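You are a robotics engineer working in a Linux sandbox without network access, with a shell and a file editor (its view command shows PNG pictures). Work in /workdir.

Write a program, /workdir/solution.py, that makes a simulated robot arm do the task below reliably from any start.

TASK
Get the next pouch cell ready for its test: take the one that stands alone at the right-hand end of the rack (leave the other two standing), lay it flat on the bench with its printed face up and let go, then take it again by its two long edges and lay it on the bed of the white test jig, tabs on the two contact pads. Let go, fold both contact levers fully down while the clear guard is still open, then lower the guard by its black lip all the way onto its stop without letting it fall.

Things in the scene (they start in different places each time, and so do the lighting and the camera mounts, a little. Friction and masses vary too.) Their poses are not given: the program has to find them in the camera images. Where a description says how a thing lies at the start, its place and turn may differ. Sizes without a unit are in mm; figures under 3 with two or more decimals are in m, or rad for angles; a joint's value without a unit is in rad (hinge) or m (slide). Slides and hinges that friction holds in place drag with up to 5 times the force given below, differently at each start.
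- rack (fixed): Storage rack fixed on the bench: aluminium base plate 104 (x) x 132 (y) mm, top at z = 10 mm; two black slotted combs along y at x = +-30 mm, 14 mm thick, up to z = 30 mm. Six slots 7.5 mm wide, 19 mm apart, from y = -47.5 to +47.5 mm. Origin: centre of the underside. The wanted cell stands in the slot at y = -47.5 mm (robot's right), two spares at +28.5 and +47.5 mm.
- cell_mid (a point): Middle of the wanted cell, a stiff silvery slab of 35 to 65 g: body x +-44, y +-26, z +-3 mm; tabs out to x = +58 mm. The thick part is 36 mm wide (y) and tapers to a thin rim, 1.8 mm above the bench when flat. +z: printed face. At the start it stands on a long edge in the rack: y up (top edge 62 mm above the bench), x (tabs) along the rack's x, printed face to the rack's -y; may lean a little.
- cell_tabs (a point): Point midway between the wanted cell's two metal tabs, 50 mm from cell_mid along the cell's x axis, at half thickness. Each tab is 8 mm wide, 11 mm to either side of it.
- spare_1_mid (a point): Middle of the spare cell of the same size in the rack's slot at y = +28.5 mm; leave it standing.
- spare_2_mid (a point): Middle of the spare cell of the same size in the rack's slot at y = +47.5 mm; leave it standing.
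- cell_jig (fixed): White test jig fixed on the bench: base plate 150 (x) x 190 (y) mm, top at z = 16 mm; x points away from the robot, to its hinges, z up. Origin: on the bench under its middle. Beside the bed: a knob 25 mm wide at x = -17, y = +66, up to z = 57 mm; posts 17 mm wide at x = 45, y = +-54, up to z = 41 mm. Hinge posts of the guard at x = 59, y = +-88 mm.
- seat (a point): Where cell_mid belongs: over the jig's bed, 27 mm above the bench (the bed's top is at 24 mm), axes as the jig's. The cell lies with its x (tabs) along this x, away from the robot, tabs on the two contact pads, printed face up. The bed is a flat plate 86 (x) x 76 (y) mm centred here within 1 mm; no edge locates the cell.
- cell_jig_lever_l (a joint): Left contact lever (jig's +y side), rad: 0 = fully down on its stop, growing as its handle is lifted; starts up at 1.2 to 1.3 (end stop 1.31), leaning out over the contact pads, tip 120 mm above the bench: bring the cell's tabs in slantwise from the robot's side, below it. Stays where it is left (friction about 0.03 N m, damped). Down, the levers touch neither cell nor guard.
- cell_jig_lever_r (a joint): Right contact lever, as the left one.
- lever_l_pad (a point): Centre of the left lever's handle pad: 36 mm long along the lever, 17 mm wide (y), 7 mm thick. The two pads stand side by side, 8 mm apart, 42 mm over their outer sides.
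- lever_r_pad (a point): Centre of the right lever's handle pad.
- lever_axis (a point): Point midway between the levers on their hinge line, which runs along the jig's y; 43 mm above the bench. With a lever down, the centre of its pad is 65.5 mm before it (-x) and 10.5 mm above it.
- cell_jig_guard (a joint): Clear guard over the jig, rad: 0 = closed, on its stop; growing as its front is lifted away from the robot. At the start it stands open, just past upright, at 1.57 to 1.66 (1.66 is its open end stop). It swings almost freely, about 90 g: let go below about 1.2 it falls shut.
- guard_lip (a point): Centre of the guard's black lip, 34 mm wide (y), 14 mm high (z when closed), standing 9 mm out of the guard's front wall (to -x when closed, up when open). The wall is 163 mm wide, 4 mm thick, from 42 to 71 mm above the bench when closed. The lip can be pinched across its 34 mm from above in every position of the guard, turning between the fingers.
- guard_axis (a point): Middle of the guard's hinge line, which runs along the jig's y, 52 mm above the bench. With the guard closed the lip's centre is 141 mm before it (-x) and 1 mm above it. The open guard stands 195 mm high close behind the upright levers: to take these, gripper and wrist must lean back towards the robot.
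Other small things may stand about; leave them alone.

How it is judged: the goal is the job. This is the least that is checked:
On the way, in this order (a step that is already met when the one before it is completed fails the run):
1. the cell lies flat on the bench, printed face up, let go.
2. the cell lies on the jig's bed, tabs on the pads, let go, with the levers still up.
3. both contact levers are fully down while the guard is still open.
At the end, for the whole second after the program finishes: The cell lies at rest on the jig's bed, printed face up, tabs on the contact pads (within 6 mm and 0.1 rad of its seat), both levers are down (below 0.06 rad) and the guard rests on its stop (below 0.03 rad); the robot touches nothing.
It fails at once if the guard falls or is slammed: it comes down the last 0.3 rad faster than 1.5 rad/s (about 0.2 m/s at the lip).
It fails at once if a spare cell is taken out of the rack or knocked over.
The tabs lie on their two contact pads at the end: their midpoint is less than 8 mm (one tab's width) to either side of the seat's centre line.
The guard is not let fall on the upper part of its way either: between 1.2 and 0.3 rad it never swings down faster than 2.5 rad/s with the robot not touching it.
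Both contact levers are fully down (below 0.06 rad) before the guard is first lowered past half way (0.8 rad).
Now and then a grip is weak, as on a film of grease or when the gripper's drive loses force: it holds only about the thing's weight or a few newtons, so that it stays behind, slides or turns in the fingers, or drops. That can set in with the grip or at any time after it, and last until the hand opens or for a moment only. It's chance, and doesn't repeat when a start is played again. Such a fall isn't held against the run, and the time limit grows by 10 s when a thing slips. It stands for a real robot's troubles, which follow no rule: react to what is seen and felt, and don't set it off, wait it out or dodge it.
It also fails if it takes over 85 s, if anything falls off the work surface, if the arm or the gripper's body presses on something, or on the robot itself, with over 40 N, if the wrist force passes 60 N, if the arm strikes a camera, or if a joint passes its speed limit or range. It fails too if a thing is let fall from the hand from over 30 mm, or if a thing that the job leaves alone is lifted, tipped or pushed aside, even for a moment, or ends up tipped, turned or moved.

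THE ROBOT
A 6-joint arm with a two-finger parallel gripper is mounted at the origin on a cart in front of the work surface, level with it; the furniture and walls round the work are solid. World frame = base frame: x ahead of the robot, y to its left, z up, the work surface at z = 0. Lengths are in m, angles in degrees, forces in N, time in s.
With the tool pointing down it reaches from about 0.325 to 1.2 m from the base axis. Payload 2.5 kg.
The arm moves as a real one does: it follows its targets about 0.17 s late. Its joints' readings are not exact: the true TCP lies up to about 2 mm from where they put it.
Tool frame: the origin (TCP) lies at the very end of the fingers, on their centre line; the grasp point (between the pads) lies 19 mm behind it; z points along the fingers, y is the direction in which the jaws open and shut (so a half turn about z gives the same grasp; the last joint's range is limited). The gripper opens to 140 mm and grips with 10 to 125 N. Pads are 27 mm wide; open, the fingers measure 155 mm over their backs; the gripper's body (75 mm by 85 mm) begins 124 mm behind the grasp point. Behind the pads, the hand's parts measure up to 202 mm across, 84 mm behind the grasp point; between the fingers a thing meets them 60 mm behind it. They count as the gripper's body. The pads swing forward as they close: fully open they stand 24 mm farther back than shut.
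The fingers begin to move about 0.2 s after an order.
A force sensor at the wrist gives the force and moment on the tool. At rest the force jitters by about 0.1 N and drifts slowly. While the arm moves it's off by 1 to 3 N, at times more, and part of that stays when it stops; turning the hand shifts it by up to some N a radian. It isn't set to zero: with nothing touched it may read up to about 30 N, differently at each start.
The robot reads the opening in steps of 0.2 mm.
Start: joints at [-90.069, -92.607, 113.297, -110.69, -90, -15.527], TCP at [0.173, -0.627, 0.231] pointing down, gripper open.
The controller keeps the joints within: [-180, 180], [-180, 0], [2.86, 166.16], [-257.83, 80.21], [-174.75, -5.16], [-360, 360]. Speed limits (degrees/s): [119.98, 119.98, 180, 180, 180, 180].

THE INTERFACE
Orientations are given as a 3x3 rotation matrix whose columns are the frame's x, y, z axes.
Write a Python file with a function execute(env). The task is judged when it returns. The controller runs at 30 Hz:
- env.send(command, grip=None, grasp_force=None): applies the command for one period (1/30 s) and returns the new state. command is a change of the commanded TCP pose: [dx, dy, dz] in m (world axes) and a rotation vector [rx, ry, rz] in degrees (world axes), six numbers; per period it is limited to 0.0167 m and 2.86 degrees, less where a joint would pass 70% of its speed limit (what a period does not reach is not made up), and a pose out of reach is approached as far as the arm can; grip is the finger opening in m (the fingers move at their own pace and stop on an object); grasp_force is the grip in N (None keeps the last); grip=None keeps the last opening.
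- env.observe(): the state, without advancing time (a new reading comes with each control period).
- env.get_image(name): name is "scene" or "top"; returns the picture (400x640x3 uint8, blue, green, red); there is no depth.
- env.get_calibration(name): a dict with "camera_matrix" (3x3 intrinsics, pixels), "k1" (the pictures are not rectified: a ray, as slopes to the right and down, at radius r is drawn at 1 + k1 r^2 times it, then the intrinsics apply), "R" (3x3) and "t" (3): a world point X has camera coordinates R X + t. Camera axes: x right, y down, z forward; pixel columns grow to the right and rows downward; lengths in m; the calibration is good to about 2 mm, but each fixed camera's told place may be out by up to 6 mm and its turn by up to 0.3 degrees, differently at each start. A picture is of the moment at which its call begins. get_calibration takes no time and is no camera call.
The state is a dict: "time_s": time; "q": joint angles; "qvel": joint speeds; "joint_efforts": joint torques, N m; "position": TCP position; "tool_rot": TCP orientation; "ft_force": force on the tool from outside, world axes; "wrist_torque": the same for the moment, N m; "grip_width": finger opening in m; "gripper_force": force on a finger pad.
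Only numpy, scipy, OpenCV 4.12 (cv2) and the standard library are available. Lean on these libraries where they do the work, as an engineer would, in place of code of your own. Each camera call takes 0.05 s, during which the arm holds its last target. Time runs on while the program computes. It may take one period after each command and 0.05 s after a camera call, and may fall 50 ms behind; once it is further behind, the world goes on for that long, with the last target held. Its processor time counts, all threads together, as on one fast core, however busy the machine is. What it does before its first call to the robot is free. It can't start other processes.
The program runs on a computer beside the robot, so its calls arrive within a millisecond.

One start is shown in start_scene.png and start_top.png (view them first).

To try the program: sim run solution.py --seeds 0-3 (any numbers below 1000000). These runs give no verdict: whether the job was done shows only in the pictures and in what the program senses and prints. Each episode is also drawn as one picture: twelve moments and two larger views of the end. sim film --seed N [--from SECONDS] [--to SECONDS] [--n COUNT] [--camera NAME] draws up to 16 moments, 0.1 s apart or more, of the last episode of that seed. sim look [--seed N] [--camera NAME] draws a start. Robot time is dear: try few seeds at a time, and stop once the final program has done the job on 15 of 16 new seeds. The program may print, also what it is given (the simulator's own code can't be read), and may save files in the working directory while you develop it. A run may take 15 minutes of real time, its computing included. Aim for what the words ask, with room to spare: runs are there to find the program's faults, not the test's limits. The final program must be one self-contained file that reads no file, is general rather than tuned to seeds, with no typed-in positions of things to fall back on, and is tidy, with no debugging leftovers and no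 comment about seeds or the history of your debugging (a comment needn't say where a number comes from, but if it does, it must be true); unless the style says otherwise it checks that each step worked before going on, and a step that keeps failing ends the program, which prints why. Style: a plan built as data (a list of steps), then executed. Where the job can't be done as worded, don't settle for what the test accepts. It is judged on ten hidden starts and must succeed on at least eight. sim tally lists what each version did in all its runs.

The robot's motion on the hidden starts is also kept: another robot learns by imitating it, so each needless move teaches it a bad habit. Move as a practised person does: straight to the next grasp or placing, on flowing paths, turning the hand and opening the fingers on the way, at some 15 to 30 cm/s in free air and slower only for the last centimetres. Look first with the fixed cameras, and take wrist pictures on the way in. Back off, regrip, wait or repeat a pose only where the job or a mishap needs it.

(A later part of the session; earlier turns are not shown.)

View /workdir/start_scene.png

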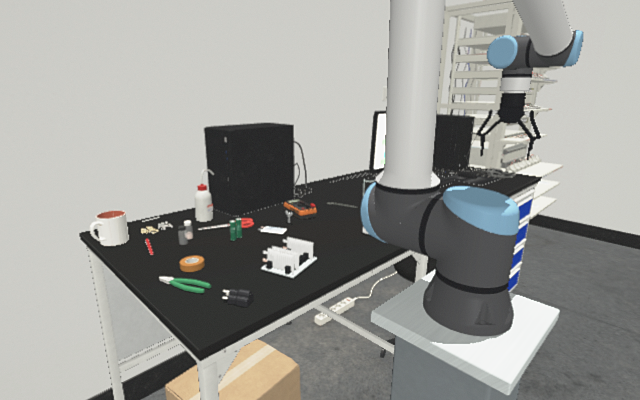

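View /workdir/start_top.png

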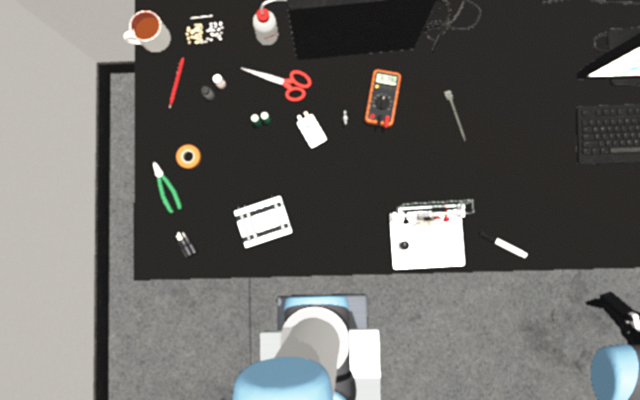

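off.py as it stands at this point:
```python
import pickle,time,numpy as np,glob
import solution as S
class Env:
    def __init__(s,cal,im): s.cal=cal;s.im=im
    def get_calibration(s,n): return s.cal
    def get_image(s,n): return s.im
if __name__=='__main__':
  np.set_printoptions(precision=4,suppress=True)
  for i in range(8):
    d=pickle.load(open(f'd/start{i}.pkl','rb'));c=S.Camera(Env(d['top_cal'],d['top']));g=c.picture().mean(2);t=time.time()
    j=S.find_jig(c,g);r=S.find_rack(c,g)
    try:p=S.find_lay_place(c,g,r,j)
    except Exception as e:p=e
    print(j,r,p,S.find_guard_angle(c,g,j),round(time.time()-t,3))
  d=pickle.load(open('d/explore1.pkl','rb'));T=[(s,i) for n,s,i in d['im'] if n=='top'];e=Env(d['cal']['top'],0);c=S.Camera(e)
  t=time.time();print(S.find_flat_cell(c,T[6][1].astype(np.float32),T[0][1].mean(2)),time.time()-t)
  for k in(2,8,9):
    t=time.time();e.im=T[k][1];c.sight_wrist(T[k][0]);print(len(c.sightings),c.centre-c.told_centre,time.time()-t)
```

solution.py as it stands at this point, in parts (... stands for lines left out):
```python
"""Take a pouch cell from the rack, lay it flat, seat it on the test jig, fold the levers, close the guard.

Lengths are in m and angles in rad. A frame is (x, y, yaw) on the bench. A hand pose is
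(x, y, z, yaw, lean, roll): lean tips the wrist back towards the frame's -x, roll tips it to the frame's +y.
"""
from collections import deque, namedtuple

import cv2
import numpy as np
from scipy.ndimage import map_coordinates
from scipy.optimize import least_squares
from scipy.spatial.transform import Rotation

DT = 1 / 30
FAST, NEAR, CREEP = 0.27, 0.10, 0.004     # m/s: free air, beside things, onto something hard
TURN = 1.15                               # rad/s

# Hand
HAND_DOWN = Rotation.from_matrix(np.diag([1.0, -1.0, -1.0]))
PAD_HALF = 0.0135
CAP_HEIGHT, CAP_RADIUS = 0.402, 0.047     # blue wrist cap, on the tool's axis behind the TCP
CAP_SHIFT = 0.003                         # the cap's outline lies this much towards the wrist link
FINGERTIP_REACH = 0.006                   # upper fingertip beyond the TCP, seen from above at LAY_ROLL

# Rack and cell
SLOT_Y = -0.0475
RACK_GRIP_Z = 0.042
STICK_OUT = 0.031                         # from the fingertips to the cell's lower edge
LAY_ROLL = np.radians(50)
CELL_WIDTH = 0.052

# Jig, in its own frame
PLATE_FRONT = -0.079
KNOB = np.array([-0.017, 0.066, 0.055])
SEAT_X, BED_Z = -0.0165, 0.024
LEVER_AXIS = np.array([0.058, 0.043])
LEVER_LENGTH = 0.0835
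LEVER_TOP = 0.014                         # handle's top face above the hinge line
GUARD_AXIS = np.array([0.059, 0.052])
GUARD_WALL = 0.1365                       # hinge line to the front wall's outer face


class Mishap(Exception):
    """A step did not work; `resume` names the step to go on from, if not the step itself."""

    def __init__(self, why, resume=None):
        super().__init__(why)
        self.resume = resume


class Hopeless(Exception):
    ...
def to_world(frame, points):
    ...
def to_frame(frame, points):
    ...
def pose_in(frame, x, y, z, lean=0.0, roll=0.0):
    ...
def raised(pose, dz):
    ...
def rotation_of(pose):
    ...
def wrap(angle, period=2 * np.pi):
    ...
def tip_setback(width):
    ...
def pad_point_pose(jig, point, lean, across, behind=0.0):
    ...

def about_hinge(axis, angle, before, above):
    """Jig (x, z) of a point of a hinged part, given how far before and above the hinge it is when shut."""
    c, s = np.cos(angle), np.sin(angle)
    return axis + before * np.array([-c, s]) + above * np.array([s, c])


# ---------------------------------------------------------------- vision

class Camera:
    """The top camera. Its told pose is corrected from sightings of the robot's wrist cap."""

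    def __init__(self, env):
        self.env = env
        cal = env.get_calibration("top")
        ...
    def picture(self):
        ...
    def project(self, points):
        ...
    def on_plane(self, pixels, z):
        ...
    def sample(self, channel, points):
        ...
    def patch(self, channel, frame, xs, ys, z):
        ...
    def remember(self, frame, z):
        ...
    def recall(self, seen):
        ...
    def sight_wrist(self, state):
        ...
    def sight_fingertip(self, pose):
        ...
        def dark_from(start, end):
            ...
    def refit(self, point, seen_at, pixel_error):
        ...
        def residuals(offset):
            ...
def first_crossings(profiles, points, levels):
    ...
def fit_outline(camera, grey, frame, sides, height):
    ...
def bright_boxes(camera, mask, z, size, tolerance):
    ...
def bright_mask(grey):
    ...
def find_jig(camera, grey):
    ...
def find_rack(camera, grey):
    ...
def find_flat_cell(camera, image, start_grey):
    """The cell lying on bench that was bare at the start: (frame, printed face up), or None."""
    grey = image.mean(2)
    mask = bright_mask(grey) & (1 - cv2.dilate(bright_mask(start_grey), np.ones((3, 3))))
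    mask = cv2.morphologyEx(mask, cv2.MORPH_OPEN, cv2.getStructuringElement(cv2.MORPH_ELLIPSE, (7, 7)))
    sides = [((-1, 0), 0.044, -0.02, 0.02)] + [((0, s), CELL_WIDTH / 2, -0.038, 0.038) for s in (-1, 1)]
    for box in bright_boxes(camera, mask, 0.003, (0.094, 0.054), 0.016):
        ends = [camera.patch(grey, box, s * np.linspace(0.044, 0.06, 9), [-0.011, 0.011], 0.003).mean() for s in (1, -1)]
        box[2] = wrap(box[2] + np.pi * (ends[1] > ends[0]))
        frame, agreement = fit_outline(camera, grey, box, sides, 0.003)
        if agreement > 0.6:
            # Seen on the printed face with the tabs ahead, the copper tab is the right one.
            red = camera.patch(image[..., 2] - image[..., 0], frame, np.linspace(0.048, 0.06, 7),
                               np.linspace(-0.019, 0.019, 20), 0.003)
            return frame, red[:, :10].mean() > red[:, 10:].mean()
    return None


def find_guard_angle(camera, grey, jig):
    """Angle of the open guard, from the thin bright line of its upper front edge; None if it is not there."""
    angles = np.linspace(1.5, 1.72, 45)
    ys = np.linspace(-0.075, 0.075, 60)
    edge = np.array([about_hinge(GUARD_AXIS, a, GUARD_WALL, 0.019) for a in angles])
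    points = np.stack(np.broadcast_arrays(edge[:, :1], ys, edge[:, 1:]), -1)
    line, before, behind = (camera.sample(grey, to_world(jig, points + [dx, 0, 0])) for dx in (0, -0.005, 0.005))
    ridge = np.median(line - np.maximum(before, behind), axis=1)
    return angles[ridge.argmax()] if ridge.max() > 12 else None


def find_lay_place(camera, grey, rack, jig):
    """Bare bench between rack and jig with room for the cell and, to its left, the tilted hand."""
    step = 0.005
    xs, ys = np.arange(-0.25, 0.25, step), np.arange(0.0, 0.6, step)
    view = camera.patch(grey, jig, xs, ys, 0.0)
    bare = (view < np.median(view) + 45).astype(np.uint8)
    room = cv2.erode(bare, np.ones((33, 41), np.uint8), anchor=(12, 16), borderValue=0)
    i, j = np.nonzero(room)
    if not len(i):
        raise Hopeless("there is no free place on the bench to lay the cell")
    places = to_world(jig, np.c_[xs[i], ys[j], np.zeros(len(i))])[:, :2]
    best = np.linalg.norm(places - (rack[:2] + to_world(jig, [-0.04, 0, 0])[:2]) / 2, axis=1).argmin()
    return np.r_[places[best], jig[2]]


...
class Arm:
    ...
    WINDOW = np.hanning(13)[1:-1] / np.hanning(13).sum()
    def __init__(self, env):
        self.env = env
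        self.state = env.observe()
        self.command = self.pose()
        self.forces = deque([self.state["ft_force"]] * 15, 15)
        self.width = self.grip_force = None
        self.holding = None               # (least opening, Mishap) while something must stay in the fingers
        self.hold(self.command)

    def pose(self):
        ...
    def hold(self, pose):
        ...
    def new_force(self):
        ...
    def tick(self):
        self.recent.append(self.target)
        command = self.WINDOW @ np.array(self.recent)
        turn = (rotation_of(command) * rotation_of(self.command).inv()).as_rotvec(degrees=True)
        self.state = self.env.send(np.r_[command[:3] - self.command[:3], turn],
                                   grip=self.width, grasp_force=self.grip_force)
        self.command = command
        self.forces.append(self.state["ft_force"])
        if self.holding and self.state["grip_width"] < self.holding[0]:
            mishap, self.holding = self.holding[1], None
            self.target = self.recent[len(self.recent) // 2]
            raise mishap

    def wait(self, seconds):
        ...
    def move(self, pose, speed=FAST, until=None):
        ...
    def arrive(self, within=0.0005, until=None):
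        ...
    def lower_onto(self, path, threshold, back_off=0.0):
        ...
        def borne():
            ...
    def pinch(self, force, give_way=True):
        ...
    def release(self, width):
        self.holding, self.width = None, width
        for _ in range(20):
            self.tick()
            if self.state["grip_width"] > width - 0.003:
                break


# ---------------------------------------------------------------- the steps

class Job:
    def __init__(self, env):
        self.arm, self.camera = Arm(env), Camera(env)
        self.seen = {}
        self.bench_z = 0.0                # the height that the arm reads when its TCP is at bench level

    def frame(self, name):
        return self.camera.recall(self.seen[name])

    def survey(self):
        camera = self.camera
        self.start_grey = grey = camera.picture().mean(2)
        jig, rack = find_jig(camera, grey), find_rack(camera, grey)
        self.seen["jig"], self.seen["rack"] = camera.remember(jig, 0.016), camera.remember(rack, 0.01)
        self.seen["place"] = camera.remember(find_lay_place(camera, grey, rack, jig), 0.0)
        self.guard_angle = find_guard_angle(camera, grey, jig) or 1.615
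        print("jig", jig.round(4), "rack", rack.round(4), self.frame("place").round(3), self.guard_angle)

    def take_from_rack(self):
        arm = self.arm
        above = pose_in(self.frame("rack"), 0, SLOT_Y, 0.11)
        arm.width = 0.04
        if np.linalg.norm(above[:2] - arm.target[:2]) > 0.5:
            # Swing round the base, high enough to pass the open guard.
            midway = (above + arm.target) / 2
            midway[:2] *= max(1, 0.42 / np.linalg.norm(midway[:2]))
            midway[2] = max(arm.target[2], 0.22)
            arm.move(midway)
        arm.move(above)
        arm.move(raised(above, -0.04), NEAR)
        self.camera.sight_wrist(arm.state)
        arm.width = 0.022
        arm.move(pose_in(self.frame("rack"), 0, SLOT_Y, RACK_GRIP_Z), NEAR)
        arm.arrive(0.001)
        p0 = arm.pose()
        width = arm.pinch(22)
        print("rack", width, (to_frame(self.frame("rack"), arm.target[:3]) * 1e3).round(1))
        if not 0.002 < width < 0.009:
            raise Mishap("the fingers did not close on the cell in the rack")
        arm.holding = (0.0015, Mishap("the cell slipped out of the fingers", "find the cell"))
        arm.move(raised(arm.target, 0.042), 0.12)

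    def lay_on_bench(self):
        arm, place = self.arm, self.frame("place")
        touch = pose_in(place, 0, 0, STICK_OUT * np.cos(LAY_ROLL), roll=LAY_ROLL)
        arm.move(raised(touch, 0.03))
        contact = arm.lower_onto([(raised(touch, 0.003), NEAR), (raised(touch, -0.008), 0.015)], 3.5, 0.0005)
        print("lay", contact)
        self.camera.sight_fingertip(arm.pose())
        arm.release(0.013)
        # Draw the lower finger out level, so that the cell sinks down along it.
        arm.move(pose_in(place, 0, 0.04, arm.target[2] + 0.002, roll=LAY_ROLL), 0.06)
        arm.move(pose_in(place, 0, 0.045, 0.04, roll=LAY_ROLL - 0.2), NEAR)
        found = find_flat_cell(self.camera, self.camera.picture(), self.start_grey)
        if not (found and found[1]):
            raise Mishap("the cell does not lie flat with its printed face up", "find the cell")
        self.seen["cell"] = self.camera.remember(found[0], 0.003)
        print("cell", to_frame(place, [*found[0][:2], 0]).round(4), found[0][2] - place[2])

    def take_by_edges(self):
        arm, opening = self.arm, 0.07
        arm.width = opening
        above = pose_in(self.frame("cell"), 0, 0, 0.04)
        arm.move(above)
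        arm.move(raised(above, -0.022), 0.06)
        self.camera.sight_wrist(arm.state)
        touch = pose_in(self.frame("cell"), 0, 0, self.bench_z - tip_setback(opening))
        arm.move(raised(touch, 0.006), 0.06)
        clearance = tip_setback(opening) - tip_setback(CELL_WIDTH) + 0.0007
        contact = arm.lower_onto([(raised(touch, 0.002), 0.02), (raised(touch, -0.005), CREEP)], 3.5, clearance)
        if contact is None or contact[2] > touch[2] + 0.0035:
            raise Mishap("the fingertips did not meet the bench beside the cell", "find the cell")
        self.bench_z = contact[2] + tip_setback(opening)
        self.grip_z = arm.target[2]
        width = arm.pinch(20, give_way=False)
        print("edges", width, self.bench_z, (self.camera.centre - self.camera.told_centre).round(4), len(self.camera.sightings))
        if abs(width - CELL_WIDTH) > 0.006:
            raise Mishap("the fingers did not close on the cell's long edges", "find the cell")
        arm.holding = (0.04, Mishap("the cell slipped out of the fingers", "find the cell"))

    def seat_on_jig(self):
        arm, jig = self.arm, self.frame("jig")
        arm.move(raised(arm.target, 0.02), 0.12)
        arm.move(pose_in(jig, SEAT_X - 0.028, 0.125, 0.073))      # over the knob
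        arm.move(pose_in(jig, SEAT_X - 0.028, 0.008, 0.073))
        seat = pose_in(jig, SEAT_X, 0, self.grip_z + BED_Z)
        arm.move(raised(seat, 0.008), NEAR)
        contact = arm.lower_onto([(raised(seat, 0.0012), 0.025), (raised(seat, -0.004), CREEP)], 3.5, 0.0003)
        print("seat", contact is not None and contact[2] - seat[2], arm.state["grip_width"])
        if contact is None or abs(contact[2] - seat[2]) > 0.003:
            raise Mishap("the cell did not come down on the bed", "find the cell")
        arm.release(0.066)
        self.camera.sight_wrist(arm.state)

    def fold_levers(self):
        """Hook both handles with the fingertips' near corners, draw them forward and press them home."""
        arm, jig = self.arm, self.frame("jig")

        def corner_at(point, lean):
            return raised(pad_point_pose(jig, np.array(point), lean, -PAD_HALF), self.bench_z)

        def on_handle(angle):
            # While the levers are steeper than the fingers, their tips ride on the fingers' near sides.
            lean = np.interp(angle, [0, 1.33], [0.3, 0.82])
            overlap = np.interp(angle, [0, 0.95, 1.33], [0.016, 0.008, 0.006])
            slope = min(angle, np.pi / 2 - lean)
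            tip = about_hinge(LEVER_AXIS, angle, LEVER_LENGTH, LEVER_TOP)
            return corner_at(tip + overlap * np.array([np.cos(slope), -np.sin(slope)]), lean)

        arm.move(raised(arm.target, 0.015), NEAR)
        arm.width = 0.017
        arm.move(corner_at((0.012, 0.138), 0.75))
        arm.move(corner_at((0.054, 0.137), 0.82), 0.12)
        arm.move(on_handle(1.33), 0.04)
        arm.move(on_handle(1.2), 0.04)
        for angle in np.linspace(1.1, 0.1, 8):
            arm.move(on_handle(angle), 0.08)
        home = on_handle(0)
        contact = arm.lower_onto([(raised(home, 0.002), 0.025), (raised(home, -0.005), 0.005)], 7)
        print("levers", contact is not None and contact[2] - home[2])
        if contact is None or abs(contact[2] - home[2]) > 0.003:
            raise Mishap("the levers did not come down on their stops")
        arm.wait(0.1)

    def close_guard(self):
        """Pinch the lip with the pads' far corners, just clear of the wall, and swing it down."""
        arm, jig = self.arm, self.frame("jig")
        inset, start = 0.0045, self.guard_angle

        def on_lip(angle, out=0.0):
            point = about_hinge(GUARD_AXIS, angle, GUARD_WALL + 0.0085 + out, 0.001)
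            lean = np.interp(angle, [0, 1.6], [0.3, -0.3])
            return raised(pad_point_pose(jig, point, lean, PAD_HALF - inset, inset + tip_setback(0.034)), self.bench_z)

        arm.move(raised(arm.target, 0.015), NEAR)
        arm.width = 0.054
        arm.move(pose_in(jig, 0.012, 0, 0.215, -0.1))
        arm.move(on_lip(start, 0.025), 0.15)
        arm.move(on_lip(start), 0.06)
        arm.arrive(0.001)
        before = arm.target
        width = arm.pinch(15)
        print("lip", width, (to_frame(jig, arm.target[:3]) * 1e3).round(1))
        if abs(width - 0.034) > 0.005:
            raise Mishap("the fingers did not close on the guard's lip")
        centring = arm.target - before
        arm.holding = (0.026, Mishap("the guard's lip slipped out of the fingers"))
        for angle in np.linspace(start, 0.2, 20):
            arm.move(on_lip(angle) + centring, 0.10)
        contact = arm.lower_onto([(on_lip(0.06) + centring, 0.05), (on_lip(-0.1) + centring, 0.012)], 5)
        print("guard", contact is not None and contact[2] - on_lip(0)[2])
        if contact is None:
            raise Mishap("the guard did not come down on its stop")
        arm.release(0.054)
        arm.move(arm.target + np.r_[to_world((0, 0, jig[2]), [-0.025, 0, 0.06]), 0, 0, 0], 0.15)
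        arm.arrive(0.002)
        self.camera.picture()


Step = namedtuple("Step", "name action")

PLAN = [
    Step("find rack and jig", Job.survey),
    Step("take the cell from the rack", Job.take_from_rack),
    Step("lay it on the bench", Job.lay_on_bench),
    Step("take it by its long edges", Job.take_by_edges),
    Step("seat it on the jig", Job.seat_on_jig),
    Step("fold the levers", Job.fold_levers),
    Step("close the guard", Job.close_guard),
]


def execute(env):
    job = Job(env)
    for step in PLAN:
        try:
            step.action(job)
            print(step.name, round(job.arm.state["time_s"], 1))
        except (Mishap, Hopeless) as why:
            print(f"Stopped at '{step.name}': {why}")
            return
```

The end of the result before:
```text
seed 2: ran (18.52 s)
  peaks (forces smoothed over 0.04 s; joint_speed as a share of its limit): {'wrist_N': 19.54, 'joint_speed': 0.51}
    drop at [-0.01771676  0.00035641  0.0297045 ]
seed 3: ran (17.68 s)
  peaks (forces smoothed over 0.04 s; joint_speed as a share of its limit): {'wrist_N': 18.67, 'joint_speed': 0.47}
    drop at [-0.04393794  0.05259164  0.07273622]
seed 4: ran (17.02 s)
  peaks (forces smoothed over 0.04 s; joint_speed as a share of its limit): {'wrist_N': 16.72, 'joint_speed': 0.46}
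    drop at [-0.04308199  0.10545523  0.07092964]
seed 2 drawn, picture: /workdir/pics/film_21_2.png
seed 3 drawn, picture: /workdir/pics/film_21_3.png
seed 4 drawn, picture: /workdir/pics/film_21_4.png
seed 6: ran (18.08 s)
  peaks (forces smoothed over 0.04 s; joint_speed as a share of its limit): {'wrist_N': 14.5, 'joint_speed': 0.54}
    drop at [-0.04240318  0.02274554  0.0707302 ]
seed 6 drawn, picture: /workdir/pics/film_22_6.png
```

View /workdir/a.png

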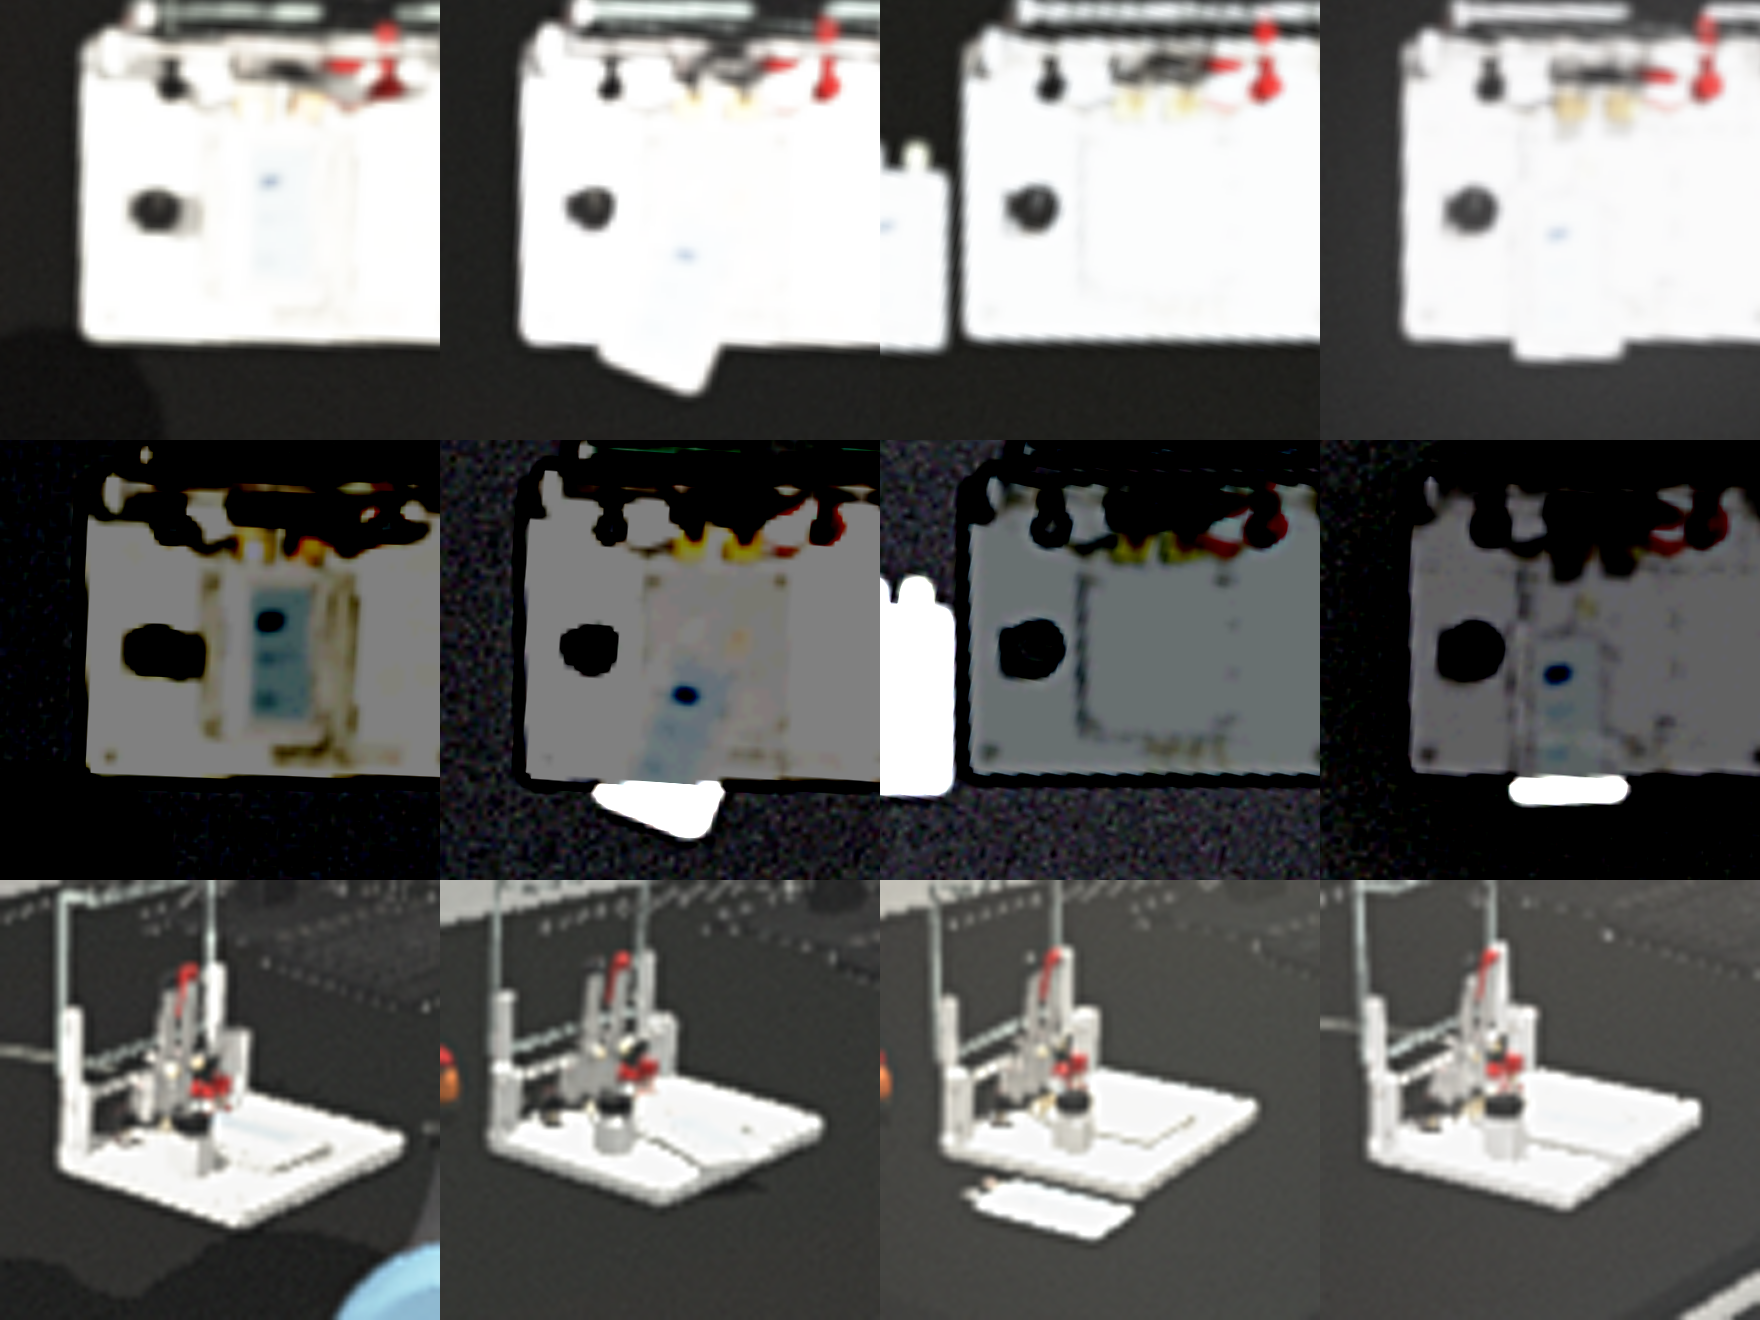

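```bash
cd /workdir; python3 - <<'E'
s=open('solution.py').read()

# ---- vision additions
a=s.index("def find_guard_angle");b=s.index("def find_lay_place")
s=s[:a]+'''def find_perched_cell(camera, image, start_grey, frame, z):
    """Frame of the cell where it has fallen on or against the rack or the jig, or None.

    White on white its outline is lost, so the match rests on the dark that it covers and on its blue print.
    """
    step = 0.002
    grid = np.arange(-0.2, 0.2, step)
    now, before, blue = (camera.patch(channel, frame, grid, grid, z)
                         for channel in (image.mean(2), start_grey, image[..., 0] - image[..., 2]))
    covered, dark = np.clip((now - before - 30) / 100, 0, 1), np.clip((170 - now) / 80, 0, 1)
    blue = np.where(now > 190, blue - np.median(blue[now > 220]), 0)
    evidence = np.dstack([covered, dark, np.tanh(blue / 5), np.clip(blue / 30, 0, 1)]).astype(np.float32)
    near = np.arange(-35, 36) * step
    square = np.stack(np.meshgrid(near, near, [0], indexing="ij"), -1)[:, :, 0]
    best = (PERCHED_SCORE, None)
    for turn in np.radians(np.arange(-180, 180, 4)):
        x, y, _ = np.moveaxis(to_frame((0, 0, turn), square), -1, 0)
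        body = (abs(x) < 0.045) & (abs(y) < 0.027) | (abs(x - 0.051) < 0.008) & (abs(abs(y) - 0.011) < 0.005)
        around = (abs(x) < 0.056) & (abs(y) < 0.039) & ~body
        label = (abs(x) < 0.033) & (abs(y) < 0.014)
        mark = np.exp(-((x - LABEL_MARK[0]) ** 2 + (y - LABEL_MARK[1]) ** 2) / 0.004 ** 2)
        template = np.dstack([1.0 * body - around, -1.5 * body, 0.4 * label, 12 * mark]).astype(np.float32)
        _, score, _, (j, i) = cv2.minMaxLoc(cv2.matchTemplate(evidence, template, cv2.TM_CCORR))
        score -= 8 * abs(turn)            # with little to go by, the cell has most likely kept its heading
        if score > best[0]:
            best = (score, np.r_[to_world(frame, [grid[i + 35], grid[j + 35], 0])[:2], frame[2] + turn])
    print("perched", best)
    return best[1]


def stands_in_slot(camera, grey, start_grey, rack):
    """Whether the combs look as they did at the start, with the wanted cell crossing them."""
    ys = np.linspace(-0.066, 0.01, 39)
    now, before = (camera.patch(g, rack, [-0.03, 0.03], ys, 0.03) for g in (grey, start_grey))
    slot = abs(ys - SLOT_Y) < 0.003
    return (now - before)[:, slot].mean() > -35 and (now - before)[:, ~slot].mean() < 25


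def find_guard_angle(camera, grey, jig):
    """Angle of the guard while it stands open, None once it is shut.

    Against the bench its upper front edge shows as a thin bright line; against the plate its lip shows dark.
    """
    def across(angles, before, above, ys, dx=0.0):
        xz = np.array([about_hinge(GUARD_AXIS, angle, before, above) for angle in angles])
        return camera.sample(grey, to_world(jig, np.stack(np.broadcast_arrays(xz[:, :1] + dx, ys, xz[:, 1:]), -1)))

    angles, ys = np.arange(1.35, 1.7, 0.005), np.linspace(-0.075, 0.075, 60)
    line, before, behind = (across(angles, GUARD_WALL, 0.019, ys, dx) for dx in (0, -0.005, 0.005))
    ridge = np.median(line - np.maximum(before, behind), axis=1) * (np.median(behind, axis=1) < 130)
    if ridge.max() > 10:
        return angles[ridge.argmax()]
    angles = np.arange(0.9, 1.45, 0.01)
    lip = across(angles, GUARD_WALL + 0.009, 0.001, np.linspace(-0.011, 0.011, 9)).max(1)
    return np.median(angles[lip < 130]) if (lip < 130).any() else None


'''+s[b:]
s=s.replace('''            # Seen on the printed face with the tabs ahead, the copper tab is the right one.
            red = camera.patch(image[..., 2] - image[..., 0], frame, np.linspace(0.048, 0.06, 7),
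                               np.linspace(-0.019, 0.019, 20), 0.003)
            return frame, red[:, :10].mean() > red[:, 10:].mean()
''','''            blue = camera.patch(image[..., 0] - image[..., 2], frame, np.linspace(-0.036, 0.036, 37),
                                np.linspace(-0.018, 0.018, 19), 0.006)
            tabs = camera.patch(image[..., 2] - image[..., 0], frame, np.linspace(0.048, 0.06, 7),
                                np.linspace(-0.019, 0.019, 20), 0.003)
            # The printed face shows a blue mark, and with the tabs ahead the copper one is on the right.
            mark, copper = blue.max() - np.percentile(blue, 10), tabs[:, :10].mean() - tabs[:, 10:].mean()
            print("face", mark, copper)
            return frame, mark > 12 or copper > 0
''')
s=s.replace("CELL_WIDTH = 0.052\n","CELL_WIDTH = 0.052\nLABEL_MARK = (0.014, 0.005)               # dark blue mark on the printed face\nPERCHED_SCORE = 40                        # least template match that counts as the cell\n")
s=s.replace('''class Mishap(Exception):
    """A step did not work; `resume` names the step to go on from, if not the step itself."""

    def __init__(self, why, resume=None):
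        super().__init__(why)
        self.resume = resume
''','''class Mishap(Exception):
    """A step did not work, but the job may be taken up again."""
''')
s=s.replace('''# ---------------------------------------------------------------- vision
''','''def top_under(points, rack, jig):
    """Height of the highest part of rack or jig under any of the points."""
    top = 0.0
    for frame, blocks in ((rack, RACK_BLOCKS), (jig, JIG_BLOCKS)):
        local = to_frame(frame, points)[:, :2]
        for x, y, half_x, half_y, height in blocks:
            if (np.abs(local - [x, y]) < [half_x, half_y]).all(1).any():
                top = max(top, height)
    return top


# ---------------------------------------------------------------- vision
''')
s=s.replace('''

class Mishap''','''
# What a fingertip may land on: (x, y, half length, half width, top)
RACK_BLOCKS = [(0, 0, 0.052, 0.066, 0.01), (-0.03, 0, 0.007, 0.066, 0.03), (0.03, 0, 0.007, 0.066, 0.03),
               (0.007, 0.038, 0.051, 0.013, 0.062)]
JIG_BLOCKS = [(PLATE_FRONT + 0.075, 0, 0.075, 0.095, 0.016), (SEAT_X, 0, 0.043, 0.038, BED_Z),
              (*KNOB[:2], 0.0125, 0.0125, 0.057), (0.055, 0, 0.02, 0.095, 0.195)]


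class Mishap''',1)

# ---- arm
s=s.replace('''        self.holding = None               # (least opening, Mishap) while something must stay in the fingers
''','''        self.holding = None               # (name, least opening) while a thing must stay in the fingers
''')
s=s.replace('''        if self.holding and self.state["grip_width"] < self.holding[0]:
            mishap, self.holding = self.holding[1], None
            self.target = self.recent[len(self.recent) // 2]
            raise mishap
''','''        if self.holding and self.state["grip_width"] < self.holding[1]:
            lost, self.holding = self.holding[0], None
            self.target = self.recent[len(self.recent) // 2]
            raise Mishap(f"{lost} slipped out of the fingers")
''')
a=s.index("# ---------------------------------------------------------------- the steps")
s=s[:a]+'''# ---------------------------------------------------------------- the steps

class Job:
    def __init__(self, env):
        self.arm, self.camera = Arm(env), Camera(env)
        self.seen = {}
        self.start_grey = self.guard_angle = None
        self.bench_z = 0.0                # the height that the arm reads when its TCP is at bench level
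        self.carry_z = 0.0                # the TCP's height above what the held cell lay on

    def frame(self, name):
        return self.camera.recall(self.seen[name])

    def survey(self):
        camera = self.camera
        self.start_grey = grey = camera.picture().mean(2)
        jig, rack = find_jig(camera, grey), find_rack(camera, grey)
        self.seen["jig"], self.seen["rack"] = camera.remember(jig, 0.016), camera.remember(rack, 0.01)
        self.seen["place"] = camera.remember(find_lay_place(camera, grey, rack, jig), 0.0)
        self.guard_angle = find_guard_angle(camera, grey, jig) or GUARD_OPEN
        print("jig", jig.round(4), "rack", rack.round(4), self.guard_angle)

    def take_from_rack(self):
        arm = self.arm
        above = pose_in(self.frame("rack"), 0, SLOT_Y, 0.11)
        arm.width = 0.04
        if np.linalg.norm(above[:2] - arm.target[:2]) > 0.6:
            # Swing round the base, high enough to pass the open guard.
            midway = (above + arm.target) / 2
            midway[:2] *= max(1, 0.42 / np.linalg.norm(midway[:2]))
            midway[2] = max(arm.target[2], 0.22)
            arm.move(midway)
        arm.move(above)
        arm.move(raised(above, -0.04), NEAR)
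        self.camera.sight_wrist(arm.state)
        arm.width = 0.022
        if arm.lower_onto([(pose_in(self.frame("rack"), 0, SLOT_Y, RACK_GRIP_Z), 0.08)], 8, 0.003) is not None:
            raise Mishap("the fingers met something above the slot")
        width = arm.pinch(22)
        print("rack", width, (to_frame(self.frame("rack"), arm.target[:3]) * 1e3).round(1))
        if not 0.002 < width < 0.009:
            raise Mishap("the fingers did not close on the cell in the rack")
        arm.holding = ("the cell", 0.0015)
        arm.move(raised(arm.target, 0.042), 0.12)

    def lay_on_bench(self):
        """Tilt the cell until its lower edge meets the bench, then draw the lower finger out from under it."""
        arm, place = self.arm, self.frame("place")
        touch = pose_in(place, 0, 0, STICK_OUT * np.cos(LAY_ROLL), roll=LAY_ROLL)
        arm.move(raised(touch, 0.028))
        contact = arm.lower_onto([(raised(touch, 0.003), 0.07), (raised(touch, -0.008), 0.015)], 3.5, 0.0005)
        print("lay", contact is not None and contact[2])
        self.camera.sight_fingertip(arm.pose())
        arm.release(0.013)
        arm.move(pose_in(place, 0, 0.04, min(arm.target[2], touch[2]) + 0.002, roll=LAY_ROLL), 0.06)
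        arm.move(pose_in(place, 0, 0.045, 0.04, roll=LAY_ROLL - 0.2), NEAR)
        if not self.spot_flat_cell(self.camera.picture()):
            raise Mishap("the cell is not to be seen lying flat")

    def spot_flat_cell(self, image):
        found = find_flat_cell(self.camera, image, self.start_grey)
        if found and not found[1]:
            raise Hopeless("the cell lies printed face down")
        if found:
            self.seen["cell"] = self.camera.remember(found[0], 0.003)
        return bool(found)

    def finger_room(self, cell):
        """Opening that keeps the fingertips lowest beside the cell, and the heights under the left and right one."""
        rack, jig = self.frame("rack"), self.frame("jig")

        def tops(opening):
            swept = np.array([[x, y, 0] for x in np.linspace(-PAD_HALF, PAD_HALF, 7)
                              for y in np.linspace(CELL_WIDTH / 2, opening / 2 + 0.009, 7)])
            return [top_under(to_world(cell, swept * [1, side, 1]), rack, jig) for side in (1, -1)]

        opening = min((0.07, 0.064, 0.059), key=lambda w: sum(tops(w)))
        return opening, tops(opening)

    def grip_edges(self, touch, opening, doubt):
        """Feel for the surface beside the cell, lift the fingertips just clear and close. Returns its height."""
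        arm = self.arm
        touch = raised(touch, -tip_setback(opening))
        arm.move(raised(touch, doubt + 0.004), 0.06)
        clearance = tip_setback(opening) - tip_setback(CELL_WIDTH) + 0.0008
        contact = arm.lower_onto([(raised(touch, doubt), 0.02), (raised(touch, -doubt - 0.003), CREEP)], 3.5, clearance)
        if contact is None:
            raise Mishap("the fingertips found nothing beside the cell")
        self.carry_z = clearance - tip_setback(opening)
        if abs(arm.pinch(20, give_way=False) - CELL_WIDTH) > 0.007:
            raise Mishap("the fingers did not close on the cell's long edges")
        arm.holding = ("the cell", 0.04)
        return contact[2] + tip_setback(opening)

    def set_down(self, pose, doubt):
        """Lower the cell, held by its edges, until it lies on the surface at the pose's height, and let go."""
        arm = self.arm
        pose = raised(pose, self.bench_z + self.carry_z)
        arm.move(raised(pose, doubt + 0.006), NEAR)
        contact = arm.lower_onto([(raised(pose, doubt), 0.025), (raised(pose, -0.004), CREEP)], 6, 0.0003)
        print("down", contact is not None and contact[2] - pose[2])
        arm.release(0.066)
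        return contact is not None and abs(contact[2] - pose[2]) < 0.003

    def take_by_edges(self):
        arm = self.arm
        arm.width = opening = self.finger_room(self.frame("cell"))[0]
        above = pose_in(self.frame("cell"), 0, 0, 0.04)
        if arm.target[2] > 0.1:
            arm.move(raised(above, 0.05))
        arm.move(above)
        arm.move(raised(above, -0.022), 0.06)
        self.camera.sight_wrist(arm.state)
        self.bench_z = self.grip_edges(pose_in(self.frame("cell"), 0, 0, self.bench_z), opening, 0.002)
        print("edges", self.bench_z, len(self.camera.sightings))

    def seat_on_jig(self):
        """Carry the cell over the knob, well before the levers, and slant it in under their tips."""
        arm, jig = self.arm, self.frame("jig")
        in_the_open = np.linalg.norm(arm.target[:2] - self.frame("place")[:2]) < 0.04
        arm.move(raised(arm.target, 0.02 if in_the_open else CARRY_HEIGHT), 0.12)
        if in_the_open:
            arm.move(pose_in(jig, SEAT_X - 0.028, 0.125, CARRY_HEIGHT))
        arm.move(pose_in(jig, SEAT_X - 0.028, 0.008, CARRY_HEIGHT))
        if not self.set_down(pose_in(jig, SEAT_X, 0, BED_Z), 0.0016):
            raise Mishap("the cell did not come down flat on the bed")
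        self.camera.sight_wrist(arm.state)

    def fold_levers(self):
        """Hook both handles with the fingertips' near corners, draw them forward and press them home."""
        arm, jig = self.arm, self.frame("jig")

        def corner_at(point, lean):
            return raised(pad_point_pose(jig, np.array(point), lean, -PAD_HALF), self.bench_z)

        def on_handle(angle):
            # While the levers are steeper than the fingers, their tips ride on the fingers' near sides.
            lean = np.interp(angle, [0, LEVER_UP], [0.3, HOOK_LEAN])
            overlap = np.interp(angle, [0, 0.95, LEVER_UP], [0.016, 0.008, 0.006])
            slope = min(angle, np.pi / 2 - lean)
            tip = about_hinge(LEVER_AXIS, angle, LEVER_LENGTH, LEVER_TOP)
            return corner_at(tip + overlap * np.array([np.cos(slope), -np.sin(slope)]), lean)

        if arm.target[2] < 0.1:
            arm.move(raised(arm.target, 0.015), NEAR)
        arm.width = 0.017
        arm.move(corner_at((0.012, 0.138), 0.9 * HOOK_LEAN))
        arm.move(corner_at((0.054, 0.137), HOOK_LEAN), 0.12)
        for angle in (LEVER_UP, 1.2):
            arm.move(on_handle(angle), 0.04)
        for angle in np.linspace(1.1, 0.1, 8):
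            arm.move(on_handle(angle), 0.08)
        home = on_handle(0)
        contact = arm.lower_onto([(raised(home, 0.002), 0.025), (raised(home, -0.005), 0.005)], 7)
        print("levers", contact is not None and contact[2] - home[2])
        if contact is None or abs(contact[2] - home[2]) > 0.002:
            raise Mishap("the levers did not come down on their stops")

    def close_guard(self):
        """Pinch the lip with the pads' far corners, just clear of the wall, and swing it down onto its stop."""
        arm, jig = self.arm, self.frame("jig")
        inset, start = 0.0045, self.guard_angle

        def on_lip(angle, out=0.0):
            point = about_hinge(GUARD_AXIS, angle, GUARD_WALL + 0.008 + out, 0.001)
            lean = np.interp(angle, [0, GUARD_OPEN], [0.3, -0.3])
            return raised(pad_point_pose(jig, point, lean, PAD_HALF - inset, inset + tip_setback(LIP_WIDTH)), self.bench_z)

        if arm.target[2] < 0.1:
            arm.move(raised(arm.target, 0.015), NEAR)
        arm.width = 0.054
        arm.move(pose_in(jig, to_frame(jig, on_lip(start)[:3])[0] - 0.047, 0, 0.215, -0.1))
        arm.move(on_lip(start, 0.025), 0.15)
        arm.move(on_lip(start, 0.005), 0.06)
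        if arm.lower_onto([(on_lip(start), 0.025)], 8, 0.0015) is not None:
            print("wall")
        width = arm.pinch(15)
        print("lip", width, (to_frame(jig, arm.target[:3]) * 1e3).round(1))
        if abs(width - LIP_WIDTH) > 0.005:
            raise Mishap("the fingers did not close on the guard's lip")
        centring = arm.target - on_lip(start)
        arm.holding = ("the guard's lip", 0.026)
        for angle in np.linspace(start, 0.25, 20):
            arm.move(on_lip(angle) + centring, 0.10)
        contact = arm.lower_onto([(on_lip(0.09) + centring, 0.05), (on_lip(-0.1) + centring, 0.012)], 5)
        print("guard", contact is not None and contact[2] - on_lip(0)[2])
        if not self.guard_is_shut():
            raise Mishap("the guard is still open")

    def guard_is_shut(self):
        """Let go, draw the hand back in front of the jig and look."""
        arm, jig = self.arm, self.frame("jig")
        arm.release(0.054)
        x, y, z = to_frame(jig, arm.target[:3])
        if z > 0.11:
            arm.move(arm.target + np.r_[to_world((0, 0, jig[2]), [-0.015, 0, 0.025]), 0, 0, 0], NEAR)
        arm.move(pose_in(jig, -0.118, y, max(arm.target[2], 0.11), 0.3), 0.18)
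        arm.arrive(0.002)
        angle = find_guard_angle(self.camera, self.camera.picture().mean(2), jig)
        self.guard_angle = angle or self.guard_angle
        return angle is None

    # ------------------------------------------------------------ after a mishap: say which step comes next

    def recover_cell(self):
        """Clear the camera's view, see where the cell has got to, and bring it back to the bench if need be."""
        arm, camera = self.arm, self.camera
        rack, jig = self.frame("rack"), self.frame("jig")
        arm.release(max(arm.state["grip_width"], 0.01) + 0.012)
        views = [("rack", pose_in(jig, -0.085, 0, 0.15)), ("jig", pose_in(rack, 0, 0.05, 0.15))]
        if "cell" in self.seen:
            views.reverse()
        for name, view in views:
            arm.move(np.r_[arm.target[:2], max(arm.target[2], 0.11), arm.target[3:]], 0.2)
            arm.move(view)
            arm.arrive(0.002)
            image = camera.picture()
            if self.spot_flat_cell(image):
                return "take it by its long edges"
            if name == "rack" and stands_in_slot(camera, image.mean(2), self.start_grey, rack):
                return "take the cell from the rack"
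            cell = find_perched_cell(camera, image, self.start_grey, self.frame(name), 0.028)
            if cell is not None:
                return self.fetch_back(cell)
        raise Hopeless("the cell is not to be seen")

    def fetch_back(self, cell):
        """Take the cell from where it has fallen and lay it on the bare bench."""
        arm, place = self.arm, self.frame("place")
        opening, (left, right) = self.finger_room(cell)
        print("fetch", to_frame(self.frame("jig"), [*cell[:2], 0]), to_frame(self.frame("rack"), [*cell[:2], 0]), cell[2], opening, left, right)
        if max(left, right) > 0.03:
            raise Hopeless("there is no room for the fingers beside the fallen cell")
        touch = pose_in(cell, 0, 0, self.bench_z + (left + right) / 2, roll=np.arctan2(right - left, opening))
        touch[3] = place[2] + wrap(cell[2] - place[2], np.pi)
        touch[5] *= np.cos(touch[3] - cell[2]).round()
        arm.width = opening
        arm.move(raised(touch, 0.08))
        arm.move(raised(touch, 0.025), NEAR)
        self.grip_edges(touch, opening, 0.006)
        arm.move(np.r_[arm.target[:2], CARRY_HEIGHT + 0.005, arm.target[3:]], NEAR)
        arm.move(pose_in(place, 0, 0, CARRY_HEIGHT))
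        self.set_down(pose_in(place, 0, 0, 0), 0.01)
        arm.move(pose_in(place, 0, 0, 0.03), NEAR)
        arm.move(pose_in(place, 0, 0.06, 0.105, roll=0.6))
        arm.arrive(0.002)
        if not self.spot_flat_cell(self.camera.picture()):
            raise Mishap("the cell is not to be seen lying flat")
        return "take it by its long edges"

    def recover_levers(self):
        return "fold the levers"

    def recover_guard(self):
        return "done" if self.guard_is_shut() else "close the guard"


Step = namedtuple("Step", "name action recovery")

PLAN = [
    Step("find the rack and the jig", Job.survey, None),
    Step("take the cell from the rack", Job.take_from_rack, Job.recover_cell),
    Step("lay it on the bench", Job.lay_on_bench, Job.recover_cell),
    Step("take it by its long edges", Job.take_by_edges, Job.recover_cell),
    Step("seat it on the jig", Job.seat_on_jig, Job.recover_cell),
    Step("fold the levers", Job.fold_levers, Job.recover_levers),
    Step("close the guard", Job.close_guard, Job.recover_guard),
]


def execute(env):
    job = Job(env)
    names = [step.name for step in PLAN] + ["done"]
    mishaps = Counter()
    index, recovering = 0, False
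    while index < len(PLAN):
        step = PLAN[index]
        try:
            if recovering:
                index, recovering = names.index(step.recovery(job)), False
            else:
                step.action(job)
                index += 1
        except (Mishap, Hopeless) as trouble:
            mishaps[step.name] += 1
            print(f"{job.arm.state['time_s']:.1f} s, {step.name}: {trouble}")
            if isinstance(trouble, Hopeless) or mishaps[step.name] >= MAX_TRIES:
                print("Giving up.")
                return
            recovering = True
    print(f"Done after {job.arm.state['time_s']:.1f} s.")
'''
s=s.replace("import deque,","import Counter, deque,")
s=s.replace("TURN = 1.15 ","MAX_TRIES = 4\nTURN = 1.15 ")
s=s.replace("LEVER_LENGTH = 0.0835\n","LEVER_LENGTH, LEVER_UP = 0.0835, 1.34     # LEVER_UP is just behind the upper end stop\nHOOK_LEAN = 0.82\n")
s=s.replace("GUARD_WALL = 0.1365","GUARD_OPEN = 1.615                        # middle of the range it starts in\nLIP_WIDTH = 0.034\nCARRY_HEIGHT = 0.073                      # clears the knob and the spare cells\nGUARD_WALL = 0.1365")
open('solution.py','w').write(s)
E
cat > an2.py <<'E'
import pickle,numpy as np,cv2,solution as S,time
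from off import Env
np.set_printoptions(precision=3,suppress=True)
for k in (51163,50648,53199,50488):
    d=pickle.load(open(f'keep/drop{k}.pkl','rb'));c=S.Camera(Env(d['cal']['top'],0));g=d['im'][0][2].astype(np.float32).mean(2);j=S.find_jig(c,g)
    im=d['im'][-2][2].astype(np.float32);print(k,S.find_flat_cell(c,im,g));t=time.time();p=S.find_perched_cell(c,im,g,j,.028)
    if p is not None:print(S.to_frame(j,[*p[:2],0]),p[2]-j[2],time.time()-t)
for k in (49252,51163,50648,53199,51750,50488,50314):
    d=pickle.load(open(f'keep/r{k}.pkl','rb'));c=S.Camera(Env(d['cal']['top'],0));I=[i[2].astype(np.float32) for i in d['im']];g=I[0].mean(2);j=S.find_jig(c,g);r=S.find_rack(c,g)
    S.PERCHED_SCORE=-99
    print(k,S.find_flat_cell(c,I[3],g),[S.find_guard_angle(c,i.mean(2),j) for i in(I[0],I[1],I[-1])],S.stands_in_slot(c,I[-1].mean(2),g,r));S.find_perched_cell(c,I[-1],g,r,.028);S.find_perched_cell(c,I[1],g,j,.028)
E
python3 an2.py
```

```text
51163 None
perched (np.float64(180.57151478096338), array([ 0.461, -0.309, -0.057]))
[-0.016  0.     0.   ] -0.06981317007977318 0.8152010440826416
face 67.37974 63.55587
50648 (array([ 0.36 ,  0.106, -2.901]), np.True_)
perched (np.float64(323.87846318704345), array([ 0.511, -0.262, -0.289]))
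[-0.058  0.02   0.   ] -0.34906585039886595 0.8785357475280762
face 19.619999 9.668533
53199 (array([ 0.491, -0.151,  0.17 ]), np.True_)
perched (np.float64(820.1621030482548), array([ 0.492, -0.155,  0.318]))
[-0.04   0.128  0.   ] 0.13962634015954636 0.957202672958374
50488 None
perched (np.float64(194.52041625976562), array([ 0.444, -0.267,  0.115]))
[-0.044  0.016  0.   ] 0.0 0.9419405460357666
face 13.781332 23.129868
49252 (array([0.491, 0.012, 0.044]), np.True_) [np.float64(1.449999999999998), np.float64(1.444999999999998), None] False
perched (-99, None)
perched (np.float64(50.66565388008447), array([ 0.513, -0.26 , -0.025]))
face 13.783422 17.723078
51163 (array([ 0.454, -0.033,  0.013]), np.True_) [np.float64(1.4749999999999974), np.float64(1.4749999999999974), None] False
perched (np.float64(-68.33868054565482), array([0.459, 0.22 , 1.136]))
perched (np.float64(35.842163737262204), array([ 0.45 , -0.371, -0.057]))
face 9.246817 22.289698
50648 (array([ 0.481, -0.024,  0.061]), np.True_) [np.float64(1.4349999999999983), np.float64(1.4299999999999984), None] False
perched (np.float64(-36.963076567462934), array([0.444, 0.223, 1.334]))
perched (np.float64(7.291151189747769e-13), array([ 0.545, -0.342,  0.06 ]))
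face 4.8410335 7.7913847
53199 (array([ 0.483, -0.028,  0.167]), np.True_) [np.float64(1.4649999999999976), np.float64(1.4599999999999977), None] False
perched (-99, None)
perched (np.float64(0.4241802053103009), array([ 0.53 , -0.254,  0.248]))
face 7.5068846 15.195286
51750 (array([ 0.469,  0.019, -0.043]), np.True_) [np.float64(1.449999999999998), np.float64(1.449999999999998), None] False
perched (np.float64(-78.17957398872758), array([0.512, 0.234, 1.142]))
perched (np.float64(2.5986170768737793), array([ 0.472, -0.161, -0.04 ]))
face 12.464022 6.572275
50488 (array([ 0.427, -0.   ,  0.115]), np.True_) [np.float64(1.4849999999999972), np.float64(1.4849999999999972), None] False
perched (np.float64(-81.92618653755571), array([0.395, 0.261, 1.414]))
perched (np.float64(10.403502464294434), array([ 0.465, -0.347,  0.115]))
face 13.141921 14.9045515
50314 (array([ 0.486, -0.004,  0.331]), np.True_) [np.float64(1.4649999999999976), np.float64(1.4649999999999976), None] False
perched (-99, None)
perched (np.float64(40.86405247017236), array([ 0.584, -0.288,  0.268]))
```

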